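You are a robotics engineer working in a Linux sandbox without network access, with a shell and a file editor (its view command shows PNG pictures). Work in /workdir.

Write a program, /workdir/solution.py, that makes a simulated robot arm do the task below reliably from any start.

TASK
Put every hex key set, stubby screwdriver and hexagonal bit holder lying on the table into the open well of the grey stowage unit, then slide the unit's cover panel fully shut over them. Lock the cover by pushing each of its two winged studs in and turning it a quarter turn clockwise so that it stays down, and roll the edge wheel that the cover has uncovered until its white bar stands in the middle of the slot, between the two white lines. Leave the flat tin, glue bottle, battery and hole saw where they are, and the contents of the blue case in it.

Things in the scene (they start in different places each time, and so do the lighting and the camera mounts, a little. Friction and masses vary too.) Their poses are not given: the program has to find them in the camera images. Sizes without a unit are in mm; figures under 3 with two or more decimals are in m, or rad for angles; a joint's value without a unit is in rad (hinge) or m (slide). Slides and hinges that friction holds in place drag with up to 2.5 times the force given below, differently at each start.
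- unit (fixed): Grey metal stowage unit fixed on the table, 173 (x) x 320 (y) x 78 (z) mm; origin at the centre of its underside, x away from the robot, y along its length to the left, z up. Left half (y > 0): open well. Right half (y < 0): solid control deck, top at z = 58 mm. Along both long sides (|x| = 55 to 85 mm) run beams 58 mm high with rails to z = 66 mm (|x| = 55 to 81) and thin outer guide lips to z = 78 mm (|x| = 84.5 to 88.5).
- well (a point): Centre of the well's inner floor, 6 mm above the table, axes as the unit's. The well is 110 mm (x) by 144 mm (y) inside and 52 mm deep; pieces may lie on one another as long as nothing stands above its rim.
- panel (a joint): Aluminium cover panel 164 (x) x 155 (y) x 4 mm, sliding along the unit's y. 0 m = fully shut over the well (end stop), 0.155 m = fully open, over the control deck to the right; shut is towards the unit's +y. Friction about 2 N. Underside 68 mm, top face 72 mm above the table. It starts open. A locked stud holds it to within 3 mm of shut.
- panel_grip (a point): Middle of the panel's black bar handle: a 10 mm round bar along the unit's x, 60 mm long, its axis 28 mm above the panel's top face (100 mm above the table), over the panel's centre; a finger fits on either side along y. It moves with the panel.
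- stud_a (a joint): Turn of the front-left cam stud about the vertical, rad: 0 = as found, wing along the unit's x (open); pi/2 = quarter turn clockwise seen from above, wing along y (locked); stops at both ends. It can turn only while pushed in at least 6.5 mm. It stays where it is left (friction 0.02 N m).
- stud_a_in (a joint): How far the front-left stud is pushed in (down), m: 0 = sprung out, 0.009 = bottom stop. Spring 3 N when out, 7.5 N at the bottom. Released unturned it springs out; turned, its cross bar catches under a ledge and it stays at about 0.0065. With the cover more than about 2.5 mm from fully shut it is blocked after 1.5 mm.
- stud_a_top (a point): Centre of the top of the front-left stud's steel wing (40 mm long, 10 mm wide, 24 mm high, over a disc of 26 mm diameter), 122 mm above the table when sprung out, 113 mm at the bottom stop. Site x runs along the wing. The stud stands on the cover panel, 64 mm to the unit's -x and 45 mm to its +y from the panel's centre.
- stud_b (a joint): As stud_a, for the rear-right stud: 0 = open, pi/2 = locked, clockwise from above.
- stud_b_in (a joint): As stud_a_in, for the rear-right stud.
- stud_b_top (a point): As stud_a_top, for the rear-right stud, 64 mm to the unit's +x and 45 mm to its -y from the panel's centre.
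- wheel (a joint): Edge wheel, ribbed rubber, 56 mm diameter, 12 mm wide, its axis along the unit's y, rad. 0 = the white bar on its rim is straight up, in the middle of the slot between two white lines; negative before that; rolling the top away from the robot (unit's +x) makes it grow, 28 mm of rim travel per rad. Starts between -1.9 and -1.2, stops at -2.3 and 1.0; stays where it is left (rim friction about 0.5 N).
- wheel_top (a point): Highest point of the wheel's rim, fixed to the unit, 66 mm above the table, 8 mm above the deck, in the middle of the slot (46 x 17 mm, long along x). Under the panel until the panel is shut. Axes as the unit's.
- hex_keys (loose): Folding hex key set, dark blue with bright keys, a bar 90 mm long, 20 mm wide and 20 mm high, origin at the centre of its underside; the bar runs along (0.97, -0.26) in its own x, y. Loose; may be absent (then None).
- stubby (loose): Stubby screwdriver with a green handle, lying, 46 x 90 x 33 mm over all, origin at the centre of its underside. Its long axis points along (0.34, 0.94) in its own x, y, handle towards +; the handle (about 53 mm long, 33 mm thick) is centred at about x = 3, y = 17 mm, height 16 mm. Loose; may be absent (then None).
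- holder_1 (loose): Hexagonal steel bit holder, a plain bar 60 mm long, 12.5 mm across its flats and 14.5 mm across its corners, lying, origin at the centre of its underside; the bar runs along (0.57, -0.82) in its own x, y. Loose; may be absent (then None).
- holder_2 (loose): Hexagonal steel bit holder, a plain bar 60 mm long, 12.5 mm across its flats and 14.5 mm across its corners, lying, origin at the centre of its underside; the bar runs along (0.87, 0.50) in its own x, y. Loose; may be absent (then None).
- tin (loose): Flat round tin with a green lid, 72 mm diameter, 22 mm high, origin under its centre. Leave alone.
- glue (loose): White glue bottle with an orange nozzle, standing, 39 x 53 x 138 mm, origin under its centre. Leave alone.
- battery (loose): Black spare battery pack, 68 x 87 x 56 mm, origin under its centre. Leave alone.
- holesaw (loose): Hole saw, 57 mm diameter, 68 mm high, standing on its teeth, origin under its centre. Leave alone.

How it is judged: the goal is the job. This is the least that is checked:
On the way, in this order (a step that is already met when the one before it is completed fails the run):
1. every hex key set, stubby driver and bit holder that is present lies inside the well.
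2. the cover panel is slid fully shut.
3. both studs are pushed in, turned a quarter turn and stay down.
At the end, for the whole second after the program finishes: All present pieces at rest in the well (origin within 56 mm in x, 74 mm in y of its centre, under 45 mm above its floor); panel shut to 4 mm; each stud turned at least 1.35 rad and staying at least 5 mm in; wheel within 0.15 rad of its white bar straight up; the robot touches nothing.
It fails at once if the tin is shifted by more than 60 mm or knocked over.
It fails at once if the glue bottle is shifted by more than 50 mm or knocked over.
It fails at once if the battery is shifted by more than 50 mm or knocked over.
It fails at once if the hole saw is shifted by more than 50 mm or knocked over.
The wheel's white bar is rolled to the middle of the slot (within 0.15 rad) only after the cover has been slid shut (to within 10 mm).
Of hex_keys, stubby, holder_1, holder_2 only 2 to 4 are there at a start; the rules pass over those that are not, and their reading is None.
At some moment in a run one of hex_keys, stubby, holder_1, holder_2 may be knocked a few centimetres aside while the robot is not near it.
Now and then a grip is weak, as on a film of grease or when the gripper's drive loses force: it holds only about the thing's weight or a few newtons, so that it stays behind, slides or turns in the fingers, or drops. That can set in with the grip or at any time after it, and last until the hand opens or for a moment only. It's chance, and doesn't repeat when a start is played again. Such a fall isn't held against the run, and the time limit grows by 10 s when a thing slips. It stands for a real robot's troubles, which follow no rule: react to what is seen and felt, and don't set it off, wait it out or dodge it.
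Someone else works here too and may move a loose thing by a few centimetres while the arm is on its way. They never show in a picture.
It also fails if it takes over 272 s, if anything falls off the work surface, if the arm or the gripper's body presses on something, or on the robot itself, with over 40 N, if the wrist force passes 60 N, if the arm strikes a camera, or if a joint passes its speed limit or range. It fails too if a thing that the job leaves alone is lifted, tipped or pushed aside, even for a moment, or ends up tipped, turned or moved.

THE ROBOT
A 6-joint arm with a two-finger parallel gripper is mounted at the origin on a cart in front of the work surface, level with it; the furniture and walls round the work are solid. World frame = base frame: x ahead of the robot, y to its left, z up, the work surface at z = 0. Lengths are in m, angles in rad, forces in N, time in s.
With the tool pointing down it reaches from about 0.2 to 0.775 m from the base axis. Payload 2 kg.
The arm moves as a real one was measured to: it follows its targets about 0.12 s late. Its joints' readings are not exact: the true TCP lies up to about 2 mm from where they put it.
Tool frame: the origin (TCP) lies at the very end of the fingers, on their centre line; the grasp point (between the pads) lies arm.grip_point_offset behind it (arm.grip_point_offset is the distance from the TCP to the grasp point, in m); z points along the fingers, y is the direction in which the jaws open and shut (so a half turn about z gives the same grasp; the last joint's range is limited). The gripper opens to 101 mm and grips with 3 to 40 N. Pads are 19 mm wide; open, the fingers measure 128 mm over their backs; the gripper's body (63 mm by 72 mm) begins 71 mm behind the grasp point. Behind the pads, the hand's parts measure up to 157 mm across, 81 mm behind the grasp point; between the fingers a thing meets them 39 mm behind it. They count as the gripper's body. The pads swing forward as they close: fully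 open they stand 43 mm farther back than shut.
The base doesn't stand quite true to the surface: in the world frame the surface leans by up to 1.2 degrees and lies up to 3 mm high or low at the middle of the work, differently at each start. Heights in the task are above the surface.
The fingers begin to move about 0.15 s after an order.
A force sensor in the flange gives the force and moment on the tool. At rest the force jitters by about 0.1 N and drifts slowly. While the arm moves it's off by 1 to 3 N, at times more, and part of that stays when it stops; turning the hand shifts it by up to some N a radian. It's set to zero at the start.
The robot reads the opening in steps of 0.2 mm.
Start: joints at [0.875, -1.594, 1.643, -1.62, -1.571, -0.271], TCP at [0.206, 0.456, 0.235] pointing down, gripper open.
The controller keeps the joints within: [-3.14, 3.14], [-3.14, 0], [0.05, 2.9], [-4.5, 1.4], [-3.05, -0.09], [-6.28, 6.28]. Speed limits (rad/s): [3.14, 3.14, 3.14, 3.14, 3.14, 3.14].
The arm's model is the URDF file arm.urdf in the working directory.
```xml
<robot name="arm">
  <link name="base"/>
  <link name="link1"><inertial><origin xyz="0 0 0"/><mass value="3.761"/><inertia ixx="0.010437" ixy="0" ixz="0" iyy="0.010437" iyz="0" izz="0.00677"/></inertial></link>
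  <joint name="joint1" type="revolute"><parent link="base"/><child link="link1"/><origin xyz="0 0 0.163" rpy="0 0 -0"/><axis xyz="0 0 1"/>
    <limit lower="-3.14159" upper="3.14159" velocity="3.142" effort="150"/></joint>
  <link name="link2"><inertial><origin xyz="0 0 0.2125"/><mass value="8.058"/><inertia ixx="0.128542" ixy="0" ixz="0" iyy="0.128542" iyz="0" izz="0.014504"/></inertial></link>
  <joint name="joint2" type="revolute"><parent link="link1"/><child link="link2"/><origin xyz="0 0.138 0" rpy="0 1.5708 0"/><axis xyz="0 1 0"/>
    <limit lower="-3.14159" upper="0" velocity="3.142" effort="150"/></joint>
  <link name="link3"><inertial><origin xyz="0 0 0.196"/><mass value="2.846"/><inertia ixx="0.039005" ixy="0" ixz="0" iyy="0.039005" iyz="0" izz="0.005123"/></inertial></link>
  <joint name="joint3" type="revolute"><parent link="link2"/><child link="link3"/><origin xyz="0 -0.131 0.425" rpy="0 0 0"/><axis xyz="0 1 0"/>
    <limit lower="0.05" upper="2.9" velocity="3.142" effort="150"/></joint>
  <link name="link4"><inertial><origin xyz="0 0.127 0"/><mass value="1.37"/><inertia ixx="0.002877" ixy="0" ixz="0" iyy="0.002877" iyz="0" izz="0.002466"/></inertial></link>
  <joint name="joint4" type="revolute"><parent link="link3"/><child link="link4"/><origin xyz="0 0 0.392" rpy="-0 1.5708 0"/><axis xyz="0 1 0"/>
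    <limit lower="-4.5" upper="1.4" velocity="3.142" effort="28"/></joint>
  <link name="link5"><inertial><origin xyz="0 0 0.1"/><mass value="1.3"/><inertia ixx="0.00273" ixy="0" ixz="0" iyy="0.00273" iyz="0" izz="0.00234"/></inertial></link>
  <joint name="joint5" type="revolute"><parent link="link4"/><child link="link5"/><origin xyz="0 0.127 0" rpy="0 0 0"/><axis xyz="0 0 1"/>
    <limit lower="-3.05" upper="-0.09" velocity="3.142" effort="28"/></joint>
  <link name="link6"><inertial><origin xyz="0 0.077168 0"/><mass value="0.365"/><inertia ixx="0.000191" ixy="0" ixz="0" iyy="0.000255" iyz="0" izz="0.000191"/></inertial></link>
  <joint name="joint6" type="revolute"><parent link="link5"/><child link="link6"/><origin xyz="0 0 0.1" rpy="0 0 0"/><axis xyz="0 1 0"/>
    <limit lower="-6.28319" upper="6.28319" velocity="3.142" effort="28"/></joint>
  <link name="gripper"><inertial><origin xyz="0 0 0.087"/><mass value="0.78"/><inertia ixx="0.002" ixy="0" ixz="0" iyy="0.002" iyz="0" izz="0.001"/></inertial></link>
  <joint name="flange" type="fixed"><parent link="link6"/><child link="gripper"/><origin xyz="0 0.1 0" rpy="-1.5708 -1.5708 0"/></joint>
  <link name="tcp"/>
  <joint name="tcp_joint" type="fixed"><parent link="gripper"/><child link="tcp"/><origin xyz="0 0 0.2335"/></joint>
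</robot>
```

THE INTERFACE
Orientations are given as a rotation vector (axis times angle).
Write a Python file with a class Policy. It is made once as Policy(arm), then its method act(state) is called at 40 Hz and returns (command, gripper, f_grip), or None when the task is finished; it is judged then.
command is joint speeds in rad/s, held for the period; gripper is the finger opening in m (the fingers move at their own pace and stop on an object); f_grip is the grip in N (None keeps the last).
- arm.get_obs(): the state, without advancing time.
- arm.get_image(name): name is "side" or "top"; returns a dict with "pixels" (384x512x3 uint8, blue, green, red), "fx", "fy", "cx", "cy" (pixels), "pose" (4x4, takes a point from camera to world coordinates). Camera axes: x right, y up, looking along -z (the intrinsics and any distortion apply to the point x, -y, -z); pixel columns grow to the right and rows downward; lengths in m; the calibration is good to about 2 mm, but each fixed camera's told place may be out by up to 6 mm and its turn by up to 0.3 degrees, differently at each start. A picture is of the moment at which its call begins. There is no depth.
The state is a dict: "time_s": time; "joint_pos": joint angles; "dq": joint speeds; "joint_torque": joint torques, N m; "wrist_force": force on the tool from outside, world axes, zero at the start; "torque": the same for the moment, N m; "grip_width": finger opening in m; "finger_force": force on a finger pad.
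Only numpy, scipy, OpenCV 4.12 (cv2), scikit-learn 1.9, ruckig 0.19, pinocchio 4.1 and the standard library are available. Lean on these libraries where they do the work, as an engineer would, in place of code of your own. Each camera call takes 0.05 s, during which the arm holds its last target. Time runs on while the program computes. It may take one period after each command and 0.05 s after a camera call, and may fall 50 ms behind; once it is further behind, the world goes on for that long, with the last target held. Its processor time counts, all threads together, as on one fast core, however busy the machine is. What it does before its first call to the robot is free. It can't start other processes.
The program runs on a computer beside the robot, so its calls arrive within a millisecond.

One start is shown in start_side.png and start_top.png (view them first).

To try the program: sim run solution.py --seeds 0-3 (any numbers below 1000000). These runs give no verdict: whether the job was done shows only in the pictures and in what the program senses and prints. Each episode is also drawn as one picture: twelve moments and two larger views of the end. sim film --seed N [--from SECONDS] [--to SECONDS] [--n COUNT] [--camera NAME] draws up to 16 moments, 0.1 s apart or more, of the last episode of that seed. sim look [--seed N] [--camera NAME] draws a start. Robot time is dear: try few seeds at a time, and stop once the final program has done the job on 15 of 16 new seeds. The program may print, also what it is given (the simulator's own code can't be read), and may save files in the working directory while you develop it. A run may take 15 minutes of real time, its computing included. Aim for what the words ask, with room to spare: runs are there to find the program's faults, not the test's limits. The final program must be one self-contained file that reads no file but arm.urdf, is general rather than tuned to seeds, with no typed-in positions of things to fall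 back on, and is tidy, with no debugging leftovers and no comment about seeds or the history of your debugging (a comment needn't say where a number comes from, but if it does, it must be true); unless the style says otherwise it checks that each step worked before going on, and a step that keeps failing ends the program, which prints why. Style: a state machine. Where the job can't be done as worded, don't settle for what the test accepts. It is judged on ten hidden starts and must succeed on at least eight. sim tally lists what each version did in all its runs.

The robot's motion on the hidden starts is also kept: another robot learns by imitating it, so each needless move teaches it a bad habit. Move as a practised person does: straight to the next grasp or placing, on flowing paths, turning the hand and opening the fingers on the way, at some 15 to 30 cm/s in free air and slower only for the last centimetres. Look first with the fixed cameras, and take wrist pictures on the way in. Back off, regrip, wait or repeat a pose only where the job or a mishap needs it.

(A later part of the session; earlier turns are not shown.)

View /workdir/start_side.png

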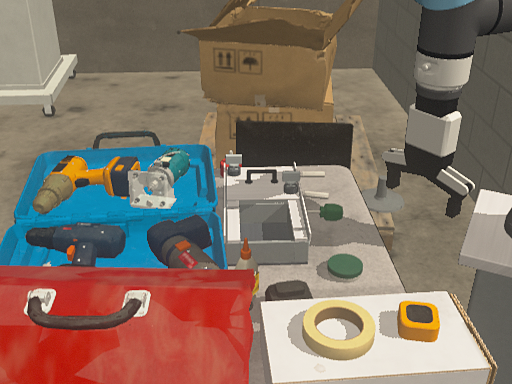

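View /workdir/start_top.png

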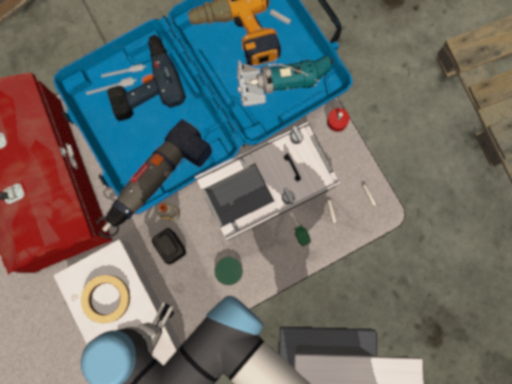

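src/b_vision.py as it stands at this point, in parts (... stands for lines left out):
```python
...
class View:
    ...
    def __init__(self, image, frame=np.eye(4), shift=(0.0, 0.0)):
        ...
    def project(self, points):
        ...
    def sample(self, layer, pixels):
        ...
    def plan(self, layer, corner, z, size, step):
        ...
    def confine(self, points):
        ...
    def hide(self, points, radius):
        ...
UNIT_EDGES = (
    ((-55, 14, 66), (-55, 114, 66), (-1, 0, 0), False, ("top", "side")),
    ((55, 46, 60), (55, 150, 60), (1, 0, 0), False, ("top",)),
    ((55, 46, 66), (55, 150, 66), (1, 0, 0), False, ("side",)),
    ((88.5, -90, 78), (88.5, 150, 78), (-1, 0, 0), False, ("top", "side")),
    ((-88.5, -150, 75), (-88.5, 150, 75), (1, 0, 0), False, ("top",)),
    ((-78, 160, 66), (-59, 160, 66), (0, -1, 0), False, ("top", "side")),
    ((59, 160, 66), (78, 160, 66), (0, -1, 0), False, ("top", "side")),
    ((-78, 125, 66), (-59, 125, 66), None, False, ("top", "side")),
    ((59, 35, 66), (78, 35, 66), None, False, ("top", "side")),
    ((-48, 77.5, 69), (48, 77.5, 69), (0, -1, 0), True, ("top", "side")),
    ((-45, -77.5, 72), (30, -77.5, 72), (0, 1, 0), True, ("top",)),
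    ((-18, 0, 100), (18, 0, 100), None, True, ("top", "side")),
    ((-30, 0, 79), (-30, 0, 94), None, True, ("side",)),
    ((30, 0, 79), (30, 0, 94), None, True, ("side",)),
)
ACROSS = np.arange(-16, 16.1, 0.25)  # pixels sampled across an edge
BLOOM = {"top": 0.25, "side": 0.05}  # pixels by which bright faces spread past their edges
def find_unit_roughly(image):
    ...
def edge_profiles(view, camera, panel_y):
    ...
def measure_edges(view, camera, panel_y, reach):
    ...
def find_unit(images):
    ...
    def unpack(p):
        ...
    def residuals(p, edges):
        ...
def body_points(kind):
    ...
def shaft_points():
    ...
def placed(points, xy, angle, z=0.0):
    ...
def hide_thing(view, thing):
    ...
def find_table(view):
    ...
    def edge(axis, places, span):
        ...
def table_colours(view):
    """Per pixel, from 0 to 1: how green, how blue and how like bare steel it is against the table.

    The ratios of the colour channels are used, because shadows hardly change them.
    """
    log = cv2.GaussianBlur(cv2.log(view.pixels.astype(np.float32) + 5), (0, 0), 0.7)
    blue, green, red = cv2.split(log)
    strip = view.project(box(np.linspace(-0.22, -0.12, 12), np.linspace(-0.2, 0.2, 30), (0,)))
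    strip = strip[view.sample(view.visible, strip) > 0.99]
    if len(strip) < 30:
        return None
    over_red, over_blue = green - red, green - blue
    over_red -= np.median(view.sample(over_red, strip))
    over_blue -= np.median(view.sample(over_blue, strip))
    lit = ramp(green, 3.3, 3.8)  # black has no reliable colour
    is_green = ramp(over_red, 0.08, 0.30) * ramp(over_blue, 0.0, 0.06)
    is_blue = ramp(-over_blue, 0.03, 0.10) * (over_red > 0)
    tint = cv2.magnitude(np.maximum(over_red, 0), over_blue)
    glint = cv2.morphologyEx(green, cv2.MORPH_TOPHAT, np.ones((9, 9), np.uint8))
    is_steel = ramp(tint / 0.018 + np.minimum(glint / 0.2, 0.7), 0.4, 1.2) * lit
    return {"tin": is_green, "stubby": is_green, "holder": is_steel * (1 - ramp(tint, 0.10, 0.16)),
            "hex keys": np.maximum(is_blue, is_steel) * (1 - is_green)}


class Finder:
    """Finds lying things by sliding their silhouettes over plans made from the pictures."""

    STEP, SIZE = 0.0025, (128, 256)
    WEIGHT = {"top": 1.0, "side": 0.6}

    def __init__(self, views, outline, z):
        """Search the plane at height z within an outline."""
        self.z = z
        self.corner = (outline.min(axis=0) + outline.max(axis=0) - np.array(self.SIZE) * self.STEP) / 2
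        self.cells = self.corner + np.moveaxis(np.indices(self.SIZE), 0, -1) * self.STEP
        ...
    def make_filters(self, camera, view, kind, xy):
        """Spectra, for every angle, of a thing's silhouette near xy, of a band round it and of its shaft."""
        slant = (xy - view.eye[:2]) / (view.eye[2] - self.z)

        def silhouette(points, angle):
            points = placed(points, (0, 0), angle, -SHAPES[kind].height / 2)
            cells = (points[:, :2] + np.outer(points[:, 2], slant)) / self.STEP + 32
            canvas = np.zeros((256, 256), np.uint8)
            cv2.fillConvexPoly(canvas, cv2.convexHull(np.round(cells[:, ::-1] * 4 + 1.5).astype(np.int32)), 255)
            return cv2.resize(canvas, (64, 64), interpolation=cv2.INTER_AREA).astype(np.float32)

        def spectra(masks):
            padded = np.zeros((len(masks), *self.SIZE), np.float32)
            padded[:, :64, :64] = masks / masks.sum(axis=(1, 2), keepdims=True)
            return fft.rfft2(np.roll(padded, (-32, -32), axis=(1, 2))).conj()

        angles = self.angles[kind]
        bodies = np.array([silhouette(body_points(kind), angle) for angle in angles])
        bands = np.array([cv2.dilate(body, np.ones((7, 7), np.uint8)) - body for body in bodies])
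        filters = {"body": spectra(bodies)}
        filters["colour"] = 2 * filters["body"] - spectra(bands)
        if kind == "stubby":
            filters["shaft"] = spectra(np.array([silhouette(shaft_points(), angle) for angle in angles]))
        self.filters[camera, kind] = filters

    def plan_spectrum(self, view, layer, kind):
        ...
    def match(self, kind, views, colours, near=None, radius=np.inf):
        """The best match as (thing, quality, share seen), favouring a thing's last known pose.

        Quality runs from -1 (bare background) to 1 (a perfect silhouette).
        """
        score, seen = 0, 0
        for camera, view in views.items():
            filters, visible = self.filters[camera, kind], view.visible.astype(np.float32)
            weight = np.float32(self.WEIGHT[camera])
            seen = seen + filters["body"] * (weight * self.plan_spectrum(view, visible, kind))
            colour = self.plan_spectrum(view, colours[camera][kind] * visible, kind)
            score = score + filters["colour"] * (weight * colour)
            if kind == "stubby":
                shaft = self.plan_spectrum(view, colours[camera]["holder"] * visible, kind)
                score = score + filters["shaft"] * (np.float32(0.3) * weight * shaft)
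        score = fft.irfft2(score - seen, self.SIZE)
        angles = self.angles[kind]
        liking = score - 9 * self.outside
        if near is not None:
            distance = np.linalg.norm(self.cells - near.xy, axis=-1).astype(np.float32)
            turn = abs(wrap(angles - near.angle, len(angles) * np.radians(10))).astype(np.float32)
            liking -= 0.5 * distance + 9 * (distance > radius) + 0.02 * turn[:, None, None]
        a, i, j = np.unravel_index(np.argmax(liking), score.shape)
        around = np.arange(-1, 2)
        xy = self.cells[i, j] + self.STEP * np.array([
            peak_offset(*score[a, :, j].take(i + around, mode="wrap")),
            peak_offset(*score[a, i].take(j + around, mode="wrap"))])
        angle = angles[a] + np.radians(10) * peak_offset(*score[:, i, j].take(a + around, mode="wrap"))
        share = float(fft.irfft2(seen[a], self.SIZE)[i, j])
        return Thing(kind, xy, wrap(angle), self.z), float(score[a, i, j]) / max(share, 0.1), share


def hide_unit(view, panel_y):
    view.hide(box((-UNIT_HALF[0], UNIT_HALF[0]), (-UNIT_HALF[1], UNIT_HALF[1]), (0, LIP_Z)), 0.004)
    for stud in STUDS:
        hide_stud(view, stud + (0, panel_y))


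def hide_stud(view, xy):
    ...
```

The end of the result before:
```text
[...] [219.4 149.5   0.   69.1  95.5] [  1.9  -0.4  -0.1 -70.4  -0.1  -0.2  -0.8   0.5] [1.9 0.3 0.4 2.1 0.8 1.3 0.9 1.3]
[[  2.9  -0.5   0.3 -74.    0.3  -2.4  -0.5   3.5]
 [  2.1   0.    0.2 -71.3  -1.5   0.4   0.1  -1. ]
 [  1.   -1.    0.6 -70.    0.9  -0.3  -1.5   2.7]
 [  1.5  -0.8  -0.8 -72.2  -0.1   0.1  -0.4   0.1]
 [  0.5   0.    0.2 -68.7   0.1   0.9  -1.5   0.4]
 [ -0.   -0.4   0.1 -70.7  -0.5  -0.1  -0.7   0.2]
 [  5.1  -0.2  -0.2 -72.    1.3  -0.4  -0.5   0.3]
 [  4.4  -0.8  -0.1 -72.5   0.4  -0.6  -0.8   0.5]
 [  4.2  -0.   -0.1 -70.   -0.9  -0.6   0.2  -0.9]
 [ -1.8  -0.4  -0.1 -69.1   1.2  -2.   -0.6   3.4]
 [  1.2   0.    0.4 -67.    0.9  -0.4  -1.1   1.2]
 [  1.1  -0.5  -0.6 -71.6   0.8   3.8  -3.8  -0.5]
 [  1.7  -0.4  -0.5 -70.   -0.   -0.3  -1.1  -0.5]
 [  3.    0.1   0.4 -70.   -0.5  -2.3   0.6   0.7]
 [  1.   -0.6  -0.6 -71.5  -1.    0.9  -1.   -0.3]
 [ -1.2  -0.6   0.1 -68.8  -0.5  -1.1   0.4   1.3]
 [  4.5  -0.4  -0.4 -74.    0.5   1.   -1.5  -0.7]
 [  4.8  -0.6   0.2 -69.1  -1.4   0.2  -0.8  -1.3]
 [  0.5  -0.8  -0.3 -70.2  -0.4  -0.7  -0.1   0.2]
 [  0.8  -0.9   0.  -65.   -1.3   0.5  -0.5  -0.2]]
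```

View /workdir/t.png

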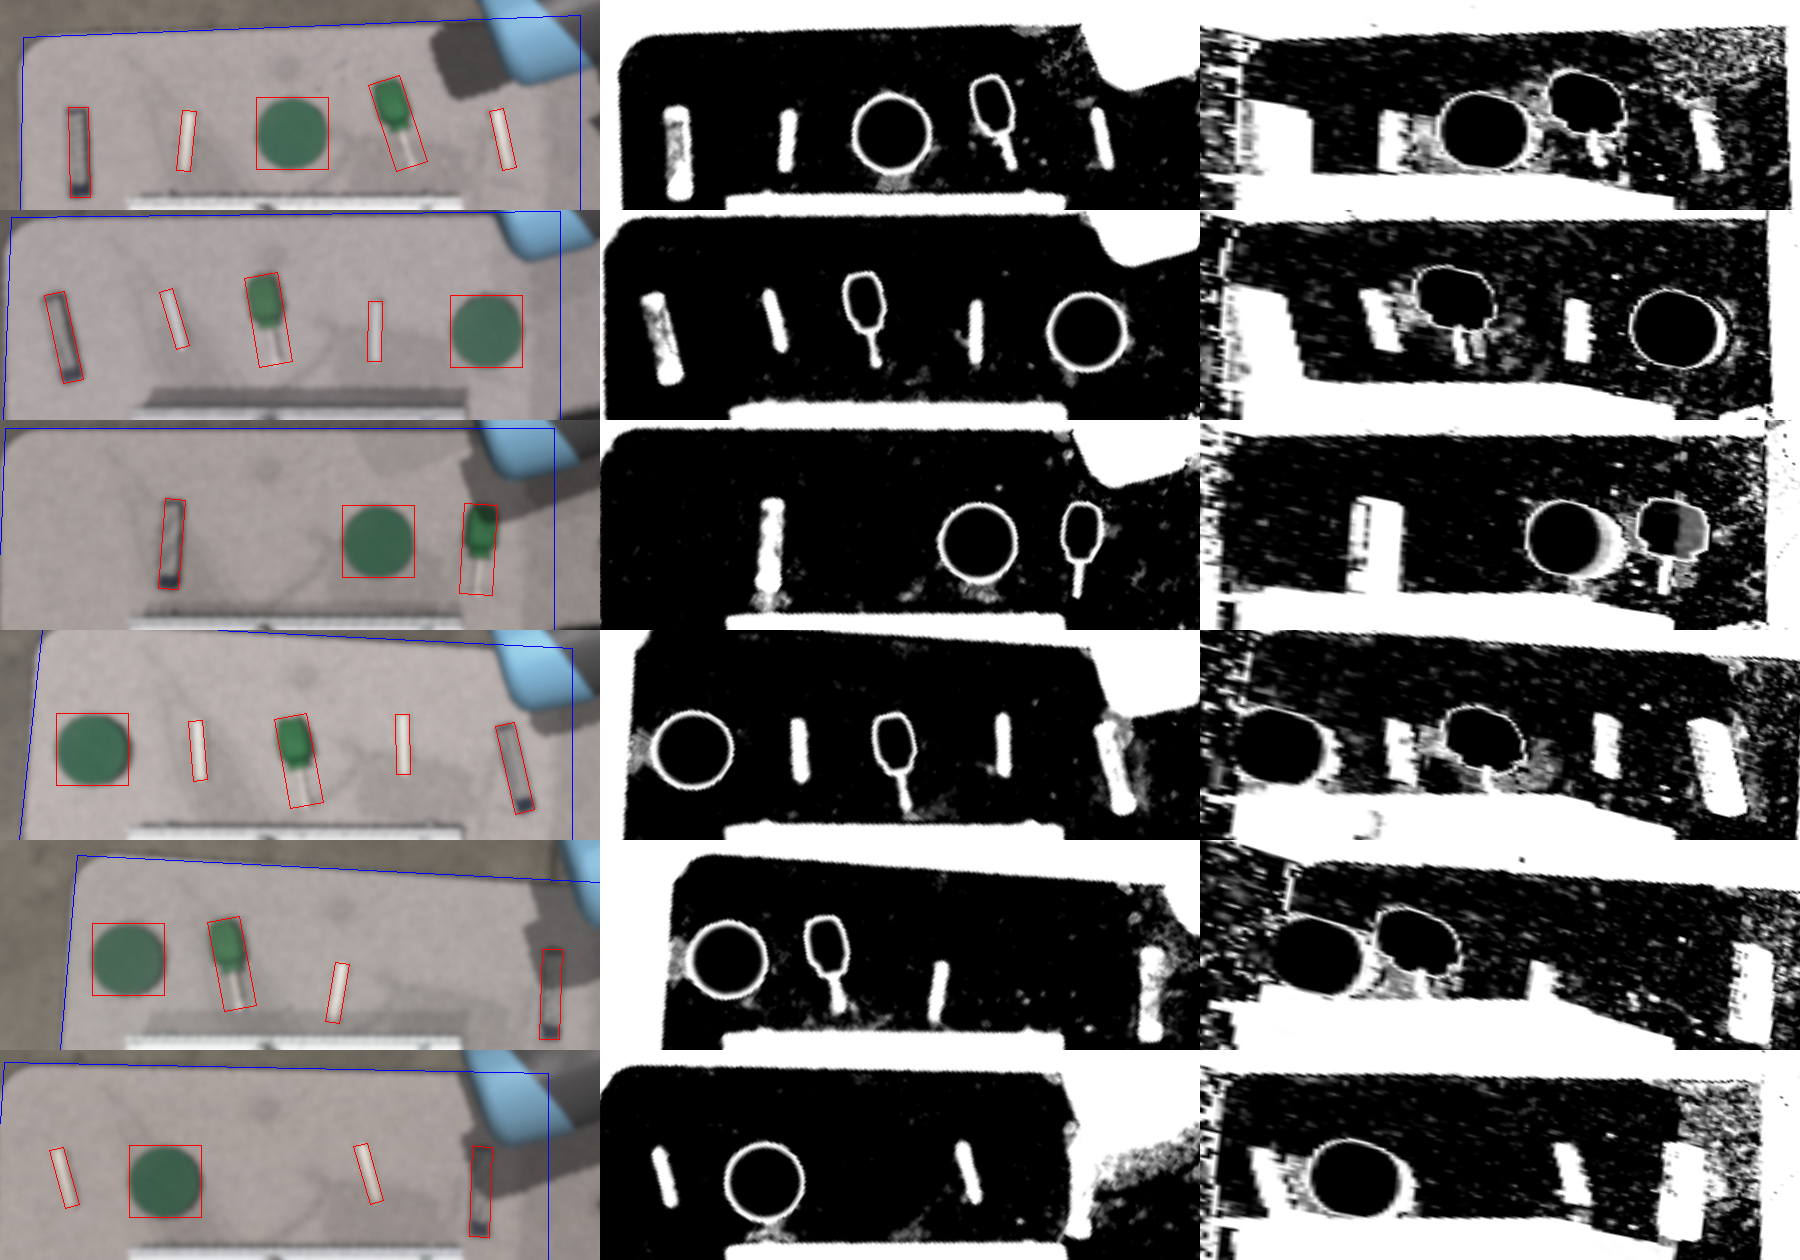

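```bash
cd /workdir; python3 - <<'E'
s=open('src/b_vision.py').read()
s=s.replace('''    is_blue = ramp(-over_blue, 0.03, 0.10) * (over_red > 0)
''','''    is_blue = ramp(-over_blue, 0.06, 0.20) * (over_red > 0)
''')
s=s.replace('''    return {"tin": is_green, "stubby": is_green, "holder": is_steel * (1 - ramp(tint, 0.10, 0.16)),
            "hex keys": np.maximum(is_blue, is_steel) * (1 - is_green)}''','''    return {"green": is_green, "blue": is_blue, "steel": is_steel * (1 - ramp(tint, 0.10, 0.16)),
            "steel or blue": np.maximum(is_blue, is_steel) * (1 - is_green)}''')
s=s.replace('''    WEIGHT = {"top": 1.0, "side": 0.6}
''','''    WEIGHT = {"top": 1.0, "side": 0.6}
    # For each kind, the colours it shows: (colour, filter that collects it, weight).
    CUES = {"tin": (("green", "outline", 1.0),),
            "stubby": (("green", "outline", 1.0), ("steel", "shaft", 0.3)),
            "hex keys": (("steel or blue", "outline", 0.85), ("blue", "body", 0.7)),
            "holder": (("steel", "outline", 1.0),)}
''')
s=s.replace('filters["colour"] = 2','filters["outline"] = 2')
a=s.index('            colour = self.plan_spectrum'); b=s.index('        score = fft.irfft2(score - seen')
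s=s[:a]+'''            for colour, part, share in self.CUES[kind]:
                spectrum = self.plan_spectrum(view, colours[camera][colour] * visible, kind)
                score = score + filters[part] * (np.float32(share) * weight * spectrum)
'''+s[b:]
s=s.replace("def hide_unit(view",'''def find_wheel(views):
    """The wheel's (x, y): the middle of the dark bezel on the uncovered deck."""
    step, corner, size = 0.0005, np.array([-0.054, -0.156]), (217, 301)
    x, y = np.mgrid[-80:81, -50:51] * step
    bezel = (abs(x) < 0.033) & (abs(y) < 0.0175)
    template = cv2.GaussianBlur((~bezel).astype(np.float32), (0, 0), 4)
    matches = []
    for view in views:
        plan = view.plan(view.pixels[..., 1].astype(np.float32), corner, DECK_Z + 0.001, size, step)
        _, score, _, cell = cv2.minMaxLoc(cv2.matchTemplate(plan, template, cv2.TM_CCOEFF_NORMED))
        matches.append((score, *(corner + (np.array(cell[::-1]) + (80, 50)) * step)))
    score, *xy = max(matches)
    return np.array(xy) if score > 0.5 else None


def read_wheel(view, wheel_xy):
    """The angle of the white bar, or None while it is under the deck."""
    grey = view.pixels.min(axis=2)
    angles = np.arange(-0.72, 0.721, 0.02)
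    rim = np.array([[(WHEEL_RADIUS * np.sin(angle), y, WHEEL_RADIUS * (np.cos(angle) - 1))
                     for y in np.linspace(-0.003, 0.003, 7)] for angle in angles]) + (*wheel_xy, WHEEL_TOP_Z)
    profile = view.sample(grey, view.project(rim)).mean(axis=1)
    profile -= np.median(profile)
    k = profile.argmax()
    if profile[k] < 15:
        return None
    weights = np.maximum(profile - 0.3 * profile[k], 0) * (abs(angles - angles[k]) < 0.2)
    return float(weights @ angles / weights.sum())


def hide_unit(view''')
open('src/b_vision.py','w').write(s)
E
cat > src/d_motion.py <<'E'
class Path:
    """The commanded pose: a sum of smooth, straight legs that blend where they overlap in time."""

    YAW_RADIUS = 0.15  # a turn takes as long as a shift of this much per radian

    def __init__(self, pose):
        self.pose = pose
        self.legs = []  # each holds the steps it still has to make
        self.generator = ruckig.Ruckig(1)

    @property
    def goal(self):
        return self.pose + sum(leg.sum(axis=0) for leg in self.legs)

    @property
    def time_left(self):
        return DT * max(map(len, self.legs), default=0)

    @property
    def way_left(self):
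        return np.linalg.norm((self.goal - self.pose)[:2])

    def go(self, xy=None, z=None, yaw=None, speed=0.25):
        """Start a leg from the present goal to a new one."""
        start = self.goal
        change = np.r_[start[:2] if xy is None else xy, start[2] if z is None else z,
                       start[3] if yaw is None else yaw] - start
        length = max(np.linalg.norm(change[:3]), self.YAW_RADIUS * abs(change[3]))
        if length < 1e-5:
            return
        request, profile = ruckig.InputParameter(1), ruckig.Trajectory(1)
        request.current_position, request.target_position = [0.0], [length]
        request.max_velocity, request.max_acceleration, request.max_jerk = [speed], [0.9], [7.0]
        self.generator.calculate(request, profile)
        times = np.linspace(0, profile.duration, int(profile.duration / DT) + 2)
        self.legs.append(np.outer(np.diff([profile.at_time(t)[0][0] for t in times]), change / length))

    def shift(self, x=0.0, y=0.0, z=0.0):
        self.pose = self.pose + (x, y, z, 0.0)

    def stop_at(self, pose):
        self.pose, self.legs = np.array(pose), []

    def advance(self):
        self.pose = self.pose + sum(leg[0] for leg in self.legs)
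        self.legs = [leg[1:] for leg in self.legs if len(leg) > 1]
        return self.pose


class Surface:
    """The table's height in the level frame: a leaning plane, learnt from touches."""

    def __init__(self):
        self.plane = np.zeros(3)
        self.covariance = np.diag([0.0022, 0.011, 0.011]) ** 2

    def height(self, xy):
        return self.plane @ (1, *xy)

    def doubt(self, xy):
        """How far the true height can plausibly be from the estimate."""
        row = np.array([1, *xy])
        return 2.8 * np.sqrt(row @ self.covariance @ row)

    def learn(self, xy, height):
        row = np.array([1, *xy])
        gain = self.covariance @ row / (row @ self.covariance @ row + 0.0006 ** 2)
        self.plane = self.plane + gain * (height - self.height(xy))
        self.covariance = self.covariance - np.outer(gain, row @ self.covariance)


# ------------------------------------------------------------------------------------------------
# Choosing grasps and places
# ------------------------------------------------------------------------------------------------

@dataclass
class Grasp:
    xy: np.ndarray
    yaw: float
    opening: float
    middle: float  # where the piece's middle is along the hand's x


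def distance_to_segment(points, a, b):
    along = np.clip((points - a) @ (b - a) / max((b - a) @ (b - a), 1e-12), 0, 1)
    return np.linalg.norm(points - a - along[..., None] * (b - a), axis=-1)


def distance_to_unit(points):
    return np.linalg.norm(np.maximum(abs(points) - UNIT_HALF, 0), axis=-1)


def distance_to_thing(points, thing):
    shape = SHAPES[thing.kind]
    radius, axis = shape.width / 2, heading(thing.angle)
    ends = thing.xy - (shape.back - radius) * axis, thing.xy + (shape.front - radius) * axis
    return distance_to_segment(points, *ends) - radius


def choose_grasp(piece, others):
    """Across the piece's middle with the jaws well open, unless that leaves the hand too little room."""
    shape = SHAPES[piece.kind]
    yaw = wrap(piece.angle, np.pi)
    axes = np.array([heading(yaw), heading(yaw + np.pi / 2)])
    middle = (shape.front - shape.back) / 2 * np.sign(np.cos(piece.angle - yaw))
    options = []
    for along in (0.0, -0.007, 0.007, -0.014, 0.014):
        for gaps in ((0.015, 0.015), (0.009, 0.015), (0.015, 0.009), (0.009, 0.009),
                     (0.004, 0.012), (0.012, 0.004), (0.004, 0.004)):
            opening = shape.width + sum(gaps)
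            xy = piece.xy + (along, (gaps[1] - gaps[0]) / 2) @ axes
            pad, knuckle = finger_reach(opening, 0), finger_reach(opening, LIP_Z)
            fingers = xy + box((-0.01, 0, 0.01), (-pad, -opening / 2, opening / 2, pad), (0,))[:, :2] @ axes
            knuckles = xy + box((-0.017, 0.017), (-knuckle, 0, knuckle), (0,))[:, :2] @ axes
            room = min([0.012, distance_to_unit(knuckles).min() if piece.z == 0 else 1.0]
                       + [distance_to_thing(fingers, other).min() for other in others])
            merit = room - 0.25 * abs(along) + 0.25 * min(gaps) + 0.1 * sum(gaps)
            options.append((merit, Grasp(xy, yaw, opening, middle - along)))
    return max(options, key=lambda option: option[0])[1]


def release_opening(kind):
    return SHAPES[kind].width + 0.008


def release_height(kind, lane, stowed):
    """How high over the well's floor a piece must be let go, `lane` to the left of the well's middle,
    for the hand to clear the walls and the stowed pieces: a list of (kind, lane)."""
    shape, opening = SHAPES[kind], release_opening(kind)
    height = 0.0
    for other, other_lane in stowed:
        gap = abs(lane - other_lane) - SHAPES[other].width / 2
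        if gap < shape.width / 2 + 0.002:
            height = max(height, SHAPES[other].height)
        elif gap < finger_reach(opening, 0) + 0.010:
            height = max(height, SHAPES[other].height - shape.tip_z)
    for side, rim in ((1, DECK_Z - FLOOR_Z), (-1, PANEL_Z - FLOOR_Z)):
        room = WELL_HALF[1] - side * lane - 0.008
        while height < rim and finger_reach(opening, rim - height - shape.tip_z) > room:
            height += 0.002
    return height


def choose_lane(kinds, stowed):
    """The lane for the first of the pieces still to stow that lets all of them be set down lowest."""
    def overlap(kind, lane, layout):
        return sum(max(0, (SHAPES[kind].width + SHAPES[other].width) / 2 + 0.006 - abs(lane - other_lane))
                   for other, other_lane in layout)

    plans = [(0.0, list(stowed))]
    for kind in kinds:
        plans = sorted((cost + release_height(kind, lane, layout) + overlap(kind, lane, layout) - 0.01 * abs(lane),
                        layout + [(kind, lane)])
                       for cost, layout in plans for lane in np.arange(-0.030, 0.031, 0.005))[:10]
    return plans[0][1][len(stowed)][1]


E
cat > src/e_policy.py <<'E'
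# ------------------------------------------------------------------------------------------------
# The job
# ------------------------------------------------------------------------------------------------

class Bump(Exception):
    """The hand met something on a move that should have been free."""


class Policy:
    """Each state is a generator that yields once per control period and returns the next state.

    locate -> (approach -> grasp -> carry -> release) for each piece -> reach_cover -> shut_cover
    -> lock_stud (twice) -> roll_wheel. A lost piece leads to search, a collision to back_off.
    """

    HOVER_Z, OVER_RIM_Z, OVER_STUDS_Z = 0.055, 0.100, 0.138  # fingertip heights for travelling
    GRIP = 12.0

    def __init__(self, arm):
        cv2.setNumThreads(1)
        self.arm = arm
        self.kinematics = Kinematics()
        self.surface = Surface()
        self.tries = Counter()
        self.opening = 0.101
        self.things = []  # on the table
        self.stowed = []  # (kind, lane) of the pieces in the well
        self.studs = list(STUDS)  # still to lock
        self.unit_error = np.zeros(2)  # where the hand finds the unit, less where the cameras did
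        self.state = self.joint_target = self.force = self.pose = None
        self.path = self.home = self.finder = self.unit = self.shifts = self.panel_y = None
        self.piece = self.hold = self.held_width = self.wheel_xy = None
        self.machine = self.run()

    def act(self, state):
        self.sense(state)
        try:
            next(self.machine)
        except StopIteration:
            return None
        except Failure as failure:
            print(f"Giving up at {state['time_s']:.1f} s: {failure}")
            return None
        target = self.kinematics.solve(self.path.advance(), self.joint_target)
        speeds = np.clip((target - self.joint_target) / DT, -2.6, 2.6)
        self.joint_target = self.joint_target + speeds * DT
        return speeds, self.opening, self.GRIP

    def sense(self, state):
        self.state = state
        self.force = self.kinematics.frame.rotation.T @ state["wrist_force"]
        self.pose = self.kinematics.pose(np.array(state["joint_pos"]))

    def run(self):
        step = self.locate
        while step:
            try:
                step = yield from step()
            except Bump:
                step = yield from self.back_off(step)

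    def retry(self, trouble, limit):
        self.tries[trouble] += 1
        if self.tries[trouble] > limit:
            raise Failure(f"{trouble} ({limit + 1} times)")
        print(f"{self.state['time_s']:.1f} s: {trouble}")

    # ---- building blocks -----------------------------------------------------------------------

    def travel(self, until=lambda: False, limit=15.0):
        """Follow the path to its end, or until a condition holds."""
        while self.path.legs and not until():
            if np.linalg.norm(self.force) > limit:
                self.path.stop_at(self.pose)
                raise Bump
            yield

    def pause(self, seconds, until=lambda: False):
        for _ in range(round(seconds / DT)):
            if until():
                return
            yield

    def fly(self, xy, z, yaw, cruise_z, opening):
        """Start a hop up, across and down with rounded corners; returns as the descent begins."""
        if self.path.goal[2] < cruise_z:
            self.path.go(z=cruise_z)
        yield from self.travel(lambda: self.path.pose[2] > cruise_z - 0.025)
        self.path.go(xy, max(z, cruise_z), yaw)
        self.opening = opening
        yield from self.travel(lambda: self.path.way_left < 0.030)
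        self.path.go(z=z, speed=0.2)

    def cruise_height(self, xy):
        """The height at which the empty hand can go straight from where it is to xy."""
        line = np.linspace(self.path.goal[:2], xy, 30)
        fittings = np.array([*STUDS, (-0.03, 0), (0.03, 0)]) + (0, self.panel_y)
        if np.linalg.norm(line[:, None] - fittings, axis=-1).min() < 0.055:
            return self.OVER_STUDS_Z
        return self.OVER_RIM_Z if distance_to_unit(line).min() < 0.03 else self.HOVER_Z + 0.015

    def feel_down(self, depth, speed, force):
        """Let the path finish, creep down until the force rises, and say whether it did."""
        yield from self.travel(lambda: self.path.time_left <= 2 * DT)
        readings, lowest = [], self.path.goal[2] - depth
        while self.path.pose[2] > lowest:
            readings.append(self.force[2])
            free = np.median(readings[:10]) if len(readings) > 4 else np.inf
            if self.force[2] - free > force or self.state["finger_force"] > force / 2 > self.state["grip_width"] - self.opening + 1:
                return True
            self.path.shift(z=-speed * DT)
            yield
        return False

    def close_jaws(self):
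        """Close until the fingers stop, giving way upwards if they swing into something."""
        self.opening = 0.0
        widths = []
        for _ in range(round(1.5 / DT)):
            widths.append(self.state["grip_width"])
            if len(widths) > 9 and widths[-3] - widths[-1] < 0.0005:
                break
            if self.force[2] > 12:
                self.path.shift(z=0.0003)
            yield
        return self.state["grip_width"]

    def open_jaws(self, opening):
        self.opening = opening
        yield from self.pause(0.8, until=lambda: self.state["grip_width"] > opening - 0.005)

    def view(self, camera):
        """A new picture, in the unit's frame, with the arm masked out."""
        state = self.arm.get_obs()
        view = View(self.arm.get_image(camera), self.unit, self.shifts[camera])
        self.kinematics.hide_arm(view, np.array(state["joint_pos"]), state["grip_width"])
        return view

    def table_views(self, cameras):
        views = {camera: self.view(camera) for camera in cameras}
        for view in views.values():
            view.confine(self.finder.area)
            hide_unit(view, self.panel_y)
        colours = {camera: table_colours(view) for camera, view in views.items()}
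        return {camera: view for camera, view in views.items() if colours[camera]}, colours

    def survey(self):
        """All the things that both cameras together show on the table."""
        views, colours = self.table_views(("top", "side"))
        things = []
        for kind in ("tin", "stubby", "hex keys", "holder", "holder"):
            thing, quality, seen = self.finder.match(kind, views, colours)
            if quality > 0.3 and seen > 0.75:
                things.append(thing)
                for view in views.values():
                    hide_thing(view, thing)
        return things

    def track(self):
        """Follow known things that have been moved, with the side camera; returns those it saw."""
        views, colours = self.table_views(("side",))
        seen_things = []
        for thing in sorted(self.things, key=lambda t: (list(SHAPES).index(t.kind), t is not self.piece)):
            if views:
                match, quality, seen = self.finder.match(thing.kind, views, colours, thing, 0.085)
                if quality > 0.25 and seen > 0.17:
                    seen_things.append(thing)
                    turned = abs(wrap(match.angle - thing.angle, np.pi)) > (0.6 if thing.kind == "stubby" else 0.25)
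                    shift = abs(match.xy - thing.xy)
                    if shift.max() > 0.010 or (turned and thing.kind != "tin"):
                        thing.xy, thing.angle = match.xy, match.angle
                hide_thing(views["side"], thing)
            yield
        return seen_things

    def pieces_left(self):
        return sorted((thing for thing in self.things if thing.kind != "tin"),
                      key=lambda t: (STOWING_ORDER.index(t.kind), np.linalg.norm(t.xy - self.pose[:2])))

    def plan_grasp(self):
        return choose_grasp(self.piece, [thing for thing in self.things if thing is not self.piece])

    def after_stowing(self):
        return self.approach if self.pieces_left() else self.reach_cover

    # ---- states: stowing the pieces ------------------------------------------------------------

    def locate(self):
        images = {camera: self.arm.get_image(camera) for camera in ("top", "side")}
        self.unit, self.panel_y, self.shifts = find_unit(images)
        rim = self.unit @ (0, 0, PANEL_Z, 1)
        yaw = np.arctan2(self.unit[1, 0], self.unit[0, 0])
        self.kinematics.frame = pin.SE3(transform((rim[0], rim[1], 0), (yaw, 0, 0)))
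        self.sense(self.state)
        self.joint_target = np.array(self.state["joint_pos"])
        self.path, self.home = Path(self.pose), self.pose

        views = {camera: View(image, self.unit, self.shifts[camera]) for camera, image in images.items()}
        self.finder = Finder(views, find_table(views["top"]), 0.0)
        self.things = self.survey()
        if not self.pieces_left():
            raise Failure("no piece to stow is in sight")
        for thing in self.things:
            if thing.kind in ("tin", "stubby"):
                self.finder.make_filters("side", views["side"], thing.kind, thing.xy)
        yield
        return self.approach

    def approach(self):
        """Go over the next piece, looking on the way in whether it is still there."""
        self.piece = self.pieces_left()[0]
        self.hold = self.plan_grasp()
        hover_z = self.HOVER_Z + self.piece.z
        yield from self.fly(self.hold.xy, hover_z, self.hold.yaw, self.cruise_height(self.hold.xy), self.hold.opening)
        yield from self.travel(lambda: self.path.time_left < 0.3)
        if self.piece not in (yield from self.track()):
            self.retry("a piece is not where it was", 4)
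            return self.search
        self.hold = self.plan_grasp()
        self.opening = self.hold.opening
        self.path.go(self.hold.xy, yaw=self.hold.yaw)
        yield from self.travel(lambda: self.path.way_left < 0.008 and self.path.time_left < 0.2)
        return self.grasp

    def grasp(self):
        """Descend round the piece, feeling for the table if its height is in doubt, and close."""
        shape, xy = SHAPES[self.piece.kind], self.hold.xy
        doubt = self.surface.doubt(xy)
        must_touch = doubt > shape.tip_z
        if must_touch:
            setback = finger_setback(self.opening)
            self.path.go(z=self.surface.height(xy) + self.piece.z + doubt + 0.001 - setback, speed=0.15)
            if not (yield from self.feel_down(2 * doubt + 0.006, 0.009, 2.0)):
                raise Failure("the table is not where it should be")
            self.surface.learn(xy, self.pose[2] + setback - self.piece.z)
            self.path.stop_at(np.r_[self.path.pose[:2], self.pose[2] + 0.0005, self.path.pose[3]])
        self.path.go(z=self.surface.height(xy) + self.piece.z + shape.tip_z - finger_setback(shape.width), speed=0.15)
        yield from self.travel(lambda: self.path.time_left < (0.25 if must_touch else 0.1), limit=40 if must_touch else 15)
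        self.held_width = yield from self.close_jaws()
        if abs(self.held_width - shape.width) > 0.006:
            self.retry("the fingers did not close on the piece", 4)
            yield from self.open_jaws(self.hold.opening)
            return self.search
        return self.carry

    def carry(self):
        """Lift, go along the table to the well, cross the rail and lower into a free lane."""
        kind, shape = self.piece.kind, SHAPES[self.piece.kind]

        def lost():
            return self.state["grip_width"] < self.held_width - 0.006

        self.path.go(z=self.OVER_RIM_Z + 0.01)
        yield
        kinds = [kind] + [piece.kind for piece in self.pieces_left() if piece is not self.piece]
        lane = choose_lane(kinds, self.stowed)
        place = np.array([-self.hold.middle, WELL_Y + lane])
        yield from self.travel(lambda: lost() or self.path.pose[2] > 0.040)
        if not lost() and self.hold.xy[1] < place[1] - 0.03:
            clear_x = -UNIT_HALF[0] - 0.012 - (shape.back + shape.front) / 2 - self.hold.middle
            self.path.go((min(self.hold.xy[0], clear_x), place[1]), yaw=0.0)
        yield from self.travel(lambda: lost() or (self.path.pose[2] > 0.080 and self.path.way_left < 0.08))
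        if not lost():
            self.path.go(place, yaw=0.0)
        yield from self.travel(lambda: lost() or self.path.way_left < 0.030)
        if not lost():
            clearance = np.clip(0.6 * self.surface.doubt(place), 0.002, 0.005)
            bottom = self.surface.height(place) + FLOOR_Z + release_height(kind, lane, self.stowed) + clearance
            self.path.go(z=bottom + shape.tip_z - finger_setback(shape.width), speed=0.14)
        yield from self.travel(lambda: lost() or self.path.time_left < 0.1 or self.force[2] > 7)
        if lost():
            self.retry("a piece slipped from the fingers", 6)
            return self.search
        if self.force[2] > 7:
            self.path.stop_at(self.pose)
        self.things.remove(self.piece)
        self.stowed.append((kind, lane))
        return self.release

    def release(self):
        self.opening = release_opening(self.piece.kind)
        yield from self.pause(0.1)
        yield from self.track()
        yield from self.open_jaws(self.opening)
        return self.after_stowing()

    def search(self):
        """Draw the arm out of the top camera's way and find all the pieces anew."""
        yield from self.fly(self.home[:2], self.home[2], 0.0, self.OVER_STUDS_Z, self.opening)
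        yield from self.travel()
        yield from self.pause(0.1)
        self.things = self.survey()
        return self.after_stowing()

    def back_off(self, interrupted):
        self.retry(f"the hand bumped into something in state {interrupted.__name__}", 2)
        self.path.go(z=self.pose[2] + 0.03)
        yield from self.travel(limit=np.inf)
        return self.search

    # ---- states: closing the unit --------------------------------------------------------------

    def reach_cover(self):
        """Take hold of the cover's handle."""
        xy = np.array([0.0, self.panel_y])
        z = self.surface.height(xy) + HANDLE_Z - 0.014
        yield from self.fly(xy, z, 0.0, self.OVER_STUDS_Z - 0.012, 0.042)
        yield from self.travel(lambda: self.path.time_left < 0.15)
        if abs((yield from self.close_jaws()) - 0.010) > 0.003:
            raise Failure("the handle is not between the fingers")
        return self.shut_cover

    def shut_cover(self):
        """Slide the cover to its end stop, giving way to its guides."""
        near_y = WELL_Y - 0.012 + self.pose[1] - self.panel_y
        lean = self.surface.height((0, WELL_Y)) - self.surface.height((0, self.panel_y))
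        self.path.go((self.path.goal[0], near_y), self.path.goal[2] + lean, speed=0.16)
        drags = []
        while self.pose[1] < WELL_Y + 0.02:
            self.path.shift(x=2e-4 * DT * self.force[0], z=2e-4 * DT * self.force[2])
            drags.append(-self.force[1])
            if len(drags) > 16 and drags[-1] > np.median(drags[8:]) + 7:
                break
            if self.path.time_left < 0.15:
                self.path.shift(y=0.02 * DT)
            yield
        self.path.stop_at(np.r_[self.path.pose[0], self.pose[1] + 0.0005, self.path.pose[2:]])
        if abs(self.pose[1] - WELL_Y) > 0.014:
            raise Failure("the cover does not shut")
        self.unit_error[1] = self.pose[1] - WELL_Y
        self.panel_y = WELL_Y
        yield from self.open_jaws(0.024)
        return self.lock_stud

    def lock_stud(self):
        """Press the next stud down by its disc, with its wing between the fingers, and turn it."""
        xy = self.studs[0] + (0, WELL_Y) + self.unit_error
        opening, doubt = 0.017, self.surface.doubt(xy)
        disc_z = self.surface.height(xy) + STUD_DISC_Z
        yield from self.fly(xy, disc_z + 0.002, 0.0, self.OVER_STUDS_Z, opening)
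        if self.wheel_xy is None:
            yield from self.travel(lambda: self.path.time_left < 0.1)
            self.wheel_xy = find_wheel([self.view("top")])
        bottomed = yield from self.feel_down(0.016 + doubt, 0.016, 12.0)
        bottom_z = self.pose[2] + finger_setback(opening)
        self.path.stop_at(np.r_[self.path.pose[:2], self.pose[2], self.path.pose[3]])
        if not bottomed:
            raise Failure("no stud under the fingers")
        width = yield from self.close_jaws()
        self.path.go(yaw=-np.pi / 2 - 0.03, speed=0.2)
        settle = 6
        while settle:
            settle -= not self.path.legs
            self.path.shift(*(5e-4 * DT * self.force[:2]))
            yield
        if self.state["grip_width"] > width + 0.002:
            raise Failure("the stud did not turn")
        self.surface.learn(xy, bottom_z - (STUD_DISC_Z - 0.009))
        self.unit_error += self.pose[:2] - xy
        self.studs.pop(0)
        yield from self.open_jaws(0.022)
        return self.lock_stud if self.studs else self.roll_wheel

    def roll_wheel(self):
        """Stroke the wheel with the closed fingertips until the white bar is in the middle."""
        xy = self.wheel_xy + self.unit_error
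        top_z = self.surface.height(xy) + WHEEL_TOP_Z
        doubt = self.surface.doubt(xy)
        stroke = 0.028
        yield from self.fly(xy - (stroke / 2, 0), top_z + doubt, -np.pi / 2, self.OVER_STUDS_Z - 0.005, 0.0)
        for _ in range(6):
            if not (yield from self.feel_down(2 * doubt + 0.006, 0.010, 2.0)):
                raise Failure("no wheel under the fingers")
            top_z, doubt = self.pose[2], 0.0015
            free = self.force[2] - 3
            self.path.stop_at(np.r_[self.path.pose[:2], top_z - 0.0006, self.path.pose[3]])
            self.path.go(xy + (stroke / 2, 0), speed=0.035)
            settle = 3
            while settle:
                settle -= not self.path.legs
                self.path.shift(z=2e-4 * DT * (self.force[2] - free - 7))
                yield
            self.path.go(z=top_z + 0.016)
            yield from self.travel(limit=30)
            yield from self.pause(0.05)
            angle = read_wheel(self.view("side"), self.wheel_xy)
            print('angle', angle)
            if angle is not None and abs(angle) < 0.06:
                self.path.go(z=top_z + 0.04)
                yield from self.travel()
                return None
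            stroke = 0.022 if angle is None else -angle * WHEEL_RADIUS
            self.path.go(xy - (stroke / 2, 0))
            yield from self.travel(lambda: self.path.way_left < 0.012)
            self.path.go(z=top_z + doubt)
        raise Failure("the wheel does not centre")
E
python3 - <<'E'
s=open('/workdir/src/e_policy.py').read()
s=s.replace('''            if self.force[2] - free > force or self.state["finger_force"] > force / 2 > self.state["grip_width"] - self.opening + 1:''','''            if self.force[2] - free > force + 1 or self.state["finger_force"] > force / 2:''')
open('/workdir/src/e_policy.py','w').write(s)
E
cat > src/z_dev.py <<'E'


import pickle, time as _t
_P=Policy
class _Arm:
    def __init__(s,arm,own): s.a=arm; s.o=own
    def get_obs(s): return s.a.get_obs()
    def get_image(s,n):
        st=s.a.get_obs(); im=s.a.get_image(n); s.o.ims.append((n,s.o.tag,st,im)); return im
class Policy(_P):
    def __init__(s,arm):
        s.ims=[]; s.log=[]; s.tag=''; s.ev=[]
        super().__init__(_Arm(arm,s))
        for n in 'locate approach grasp carry release search back_off reach_cover shut_cover lock_stud roll_wheel inspect reopen_cover level_piece'.split():
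            if hasattr(s,n): setattr(s,n,s._w(n,getattr(s,n)))
    def _w(s,n,f):
        def g(*a):
            s.tag=n; s.ev.append(f"{n}@{s.state['time_s']:.1f}"); return (yield from f(*a))
        g.__name__=n; return g
    def act(s,st):
        t=_t.process_time()
        try: r=super().act(st)
        except Exception:
            import traceback; print(traceback.format_exc()); r=None
        if s.path: s.log.append((s.tag,st['time_s'],s.path.pose.copy(),s.pose,s.force,st['grip_width'],st['finger_force'],s.opening,st['torque'],_t.process_time()-t))
        if r is None or st['time_s']>200:
            r=None
            i=int(abs(s.ims[0][3]['pose'][0,3])*1e7)%100000
            np.set_printoptions(precision=1,suppress=True)
            print('id',i,'err',s.unit_error*1e3,'plane',s.surface.plane*1e3,'wheel',None if s.wheel_xy is None else s.wheel_xy*1e3,'stowed',[(k[:3],round(l*1e3)) for k,l in s.stowed])
            pk={}
            for l in s.log: pk[l[0]]=max(pk.get(l[0],0),round(float(np.linalg.norm(l[4]))))
            print('peaks',pk)
            pickle.dump(dict(log=s.log,ims=s.ims,unit=s.unit,shifts=s.shifts,frame=s.kinematics.frame.homogeneous,ev=s.ev,wheel=s.wheel_xy),open(f'data/r{i}.pkl','wb'))
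        return r
E
cat > go.sh <<'E'
#!/bin/bash
cd /workdir; cat src/[a-e]_*.py > solution.py; cat solution.py src/z_dev.py > dev.py
sim run dev.py --seeds $1 > out.txt; cat out.txt
python3 - <<'P'
import re,os
for b in re.split(r'\n(?=seed \d+:)',open('out.txt').read()):
    s=re.match(r'seed (\d+):',b); i=re.search(r'id (\d+) err',b)
    if s and i: os.replace(f'data/r{i[1]}.pkl',f'data/run{s[1]}.pkl')
P
E
chmod +x go.sh; ./go.sh 0
```

```text
seed 0: ran (38.29 s, 0.29 s of it while the program computed)
  peaks (forces smoothed over 0.04 s; joint_speed as a share of its limit): {'wrist_N': 17.52, 'joint_speed': 0.41}
  printed:
    34.7 s: the hand bumped into something in state lock_stud
    35.4 s: the hand bumped into something in state search
    36.2 s: the hand bumped into something in state search
    Giving up at 37.0 s: the hand bumped into something in state search (3 times)
    id 2953 err [ 1.  -5.2] plane [ 4.6  9.6 12.8] wheel [ -1.  -80.5] stowed [('hol', -25), ('hol', 20), ('hex', -5), ('stu', 25)]
    peaks {'locate': 0, 'approach': 8, 'grasp': 16, 'carry': 9, 'release': 5, 'reach_cover': 10, 'shut_cover': 19, 'lock_stud': 20, 'back_off': 17, 'search': 15}
seed 0 drawn, picture: /workdir/pics/film_24_0.png
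1 run
```

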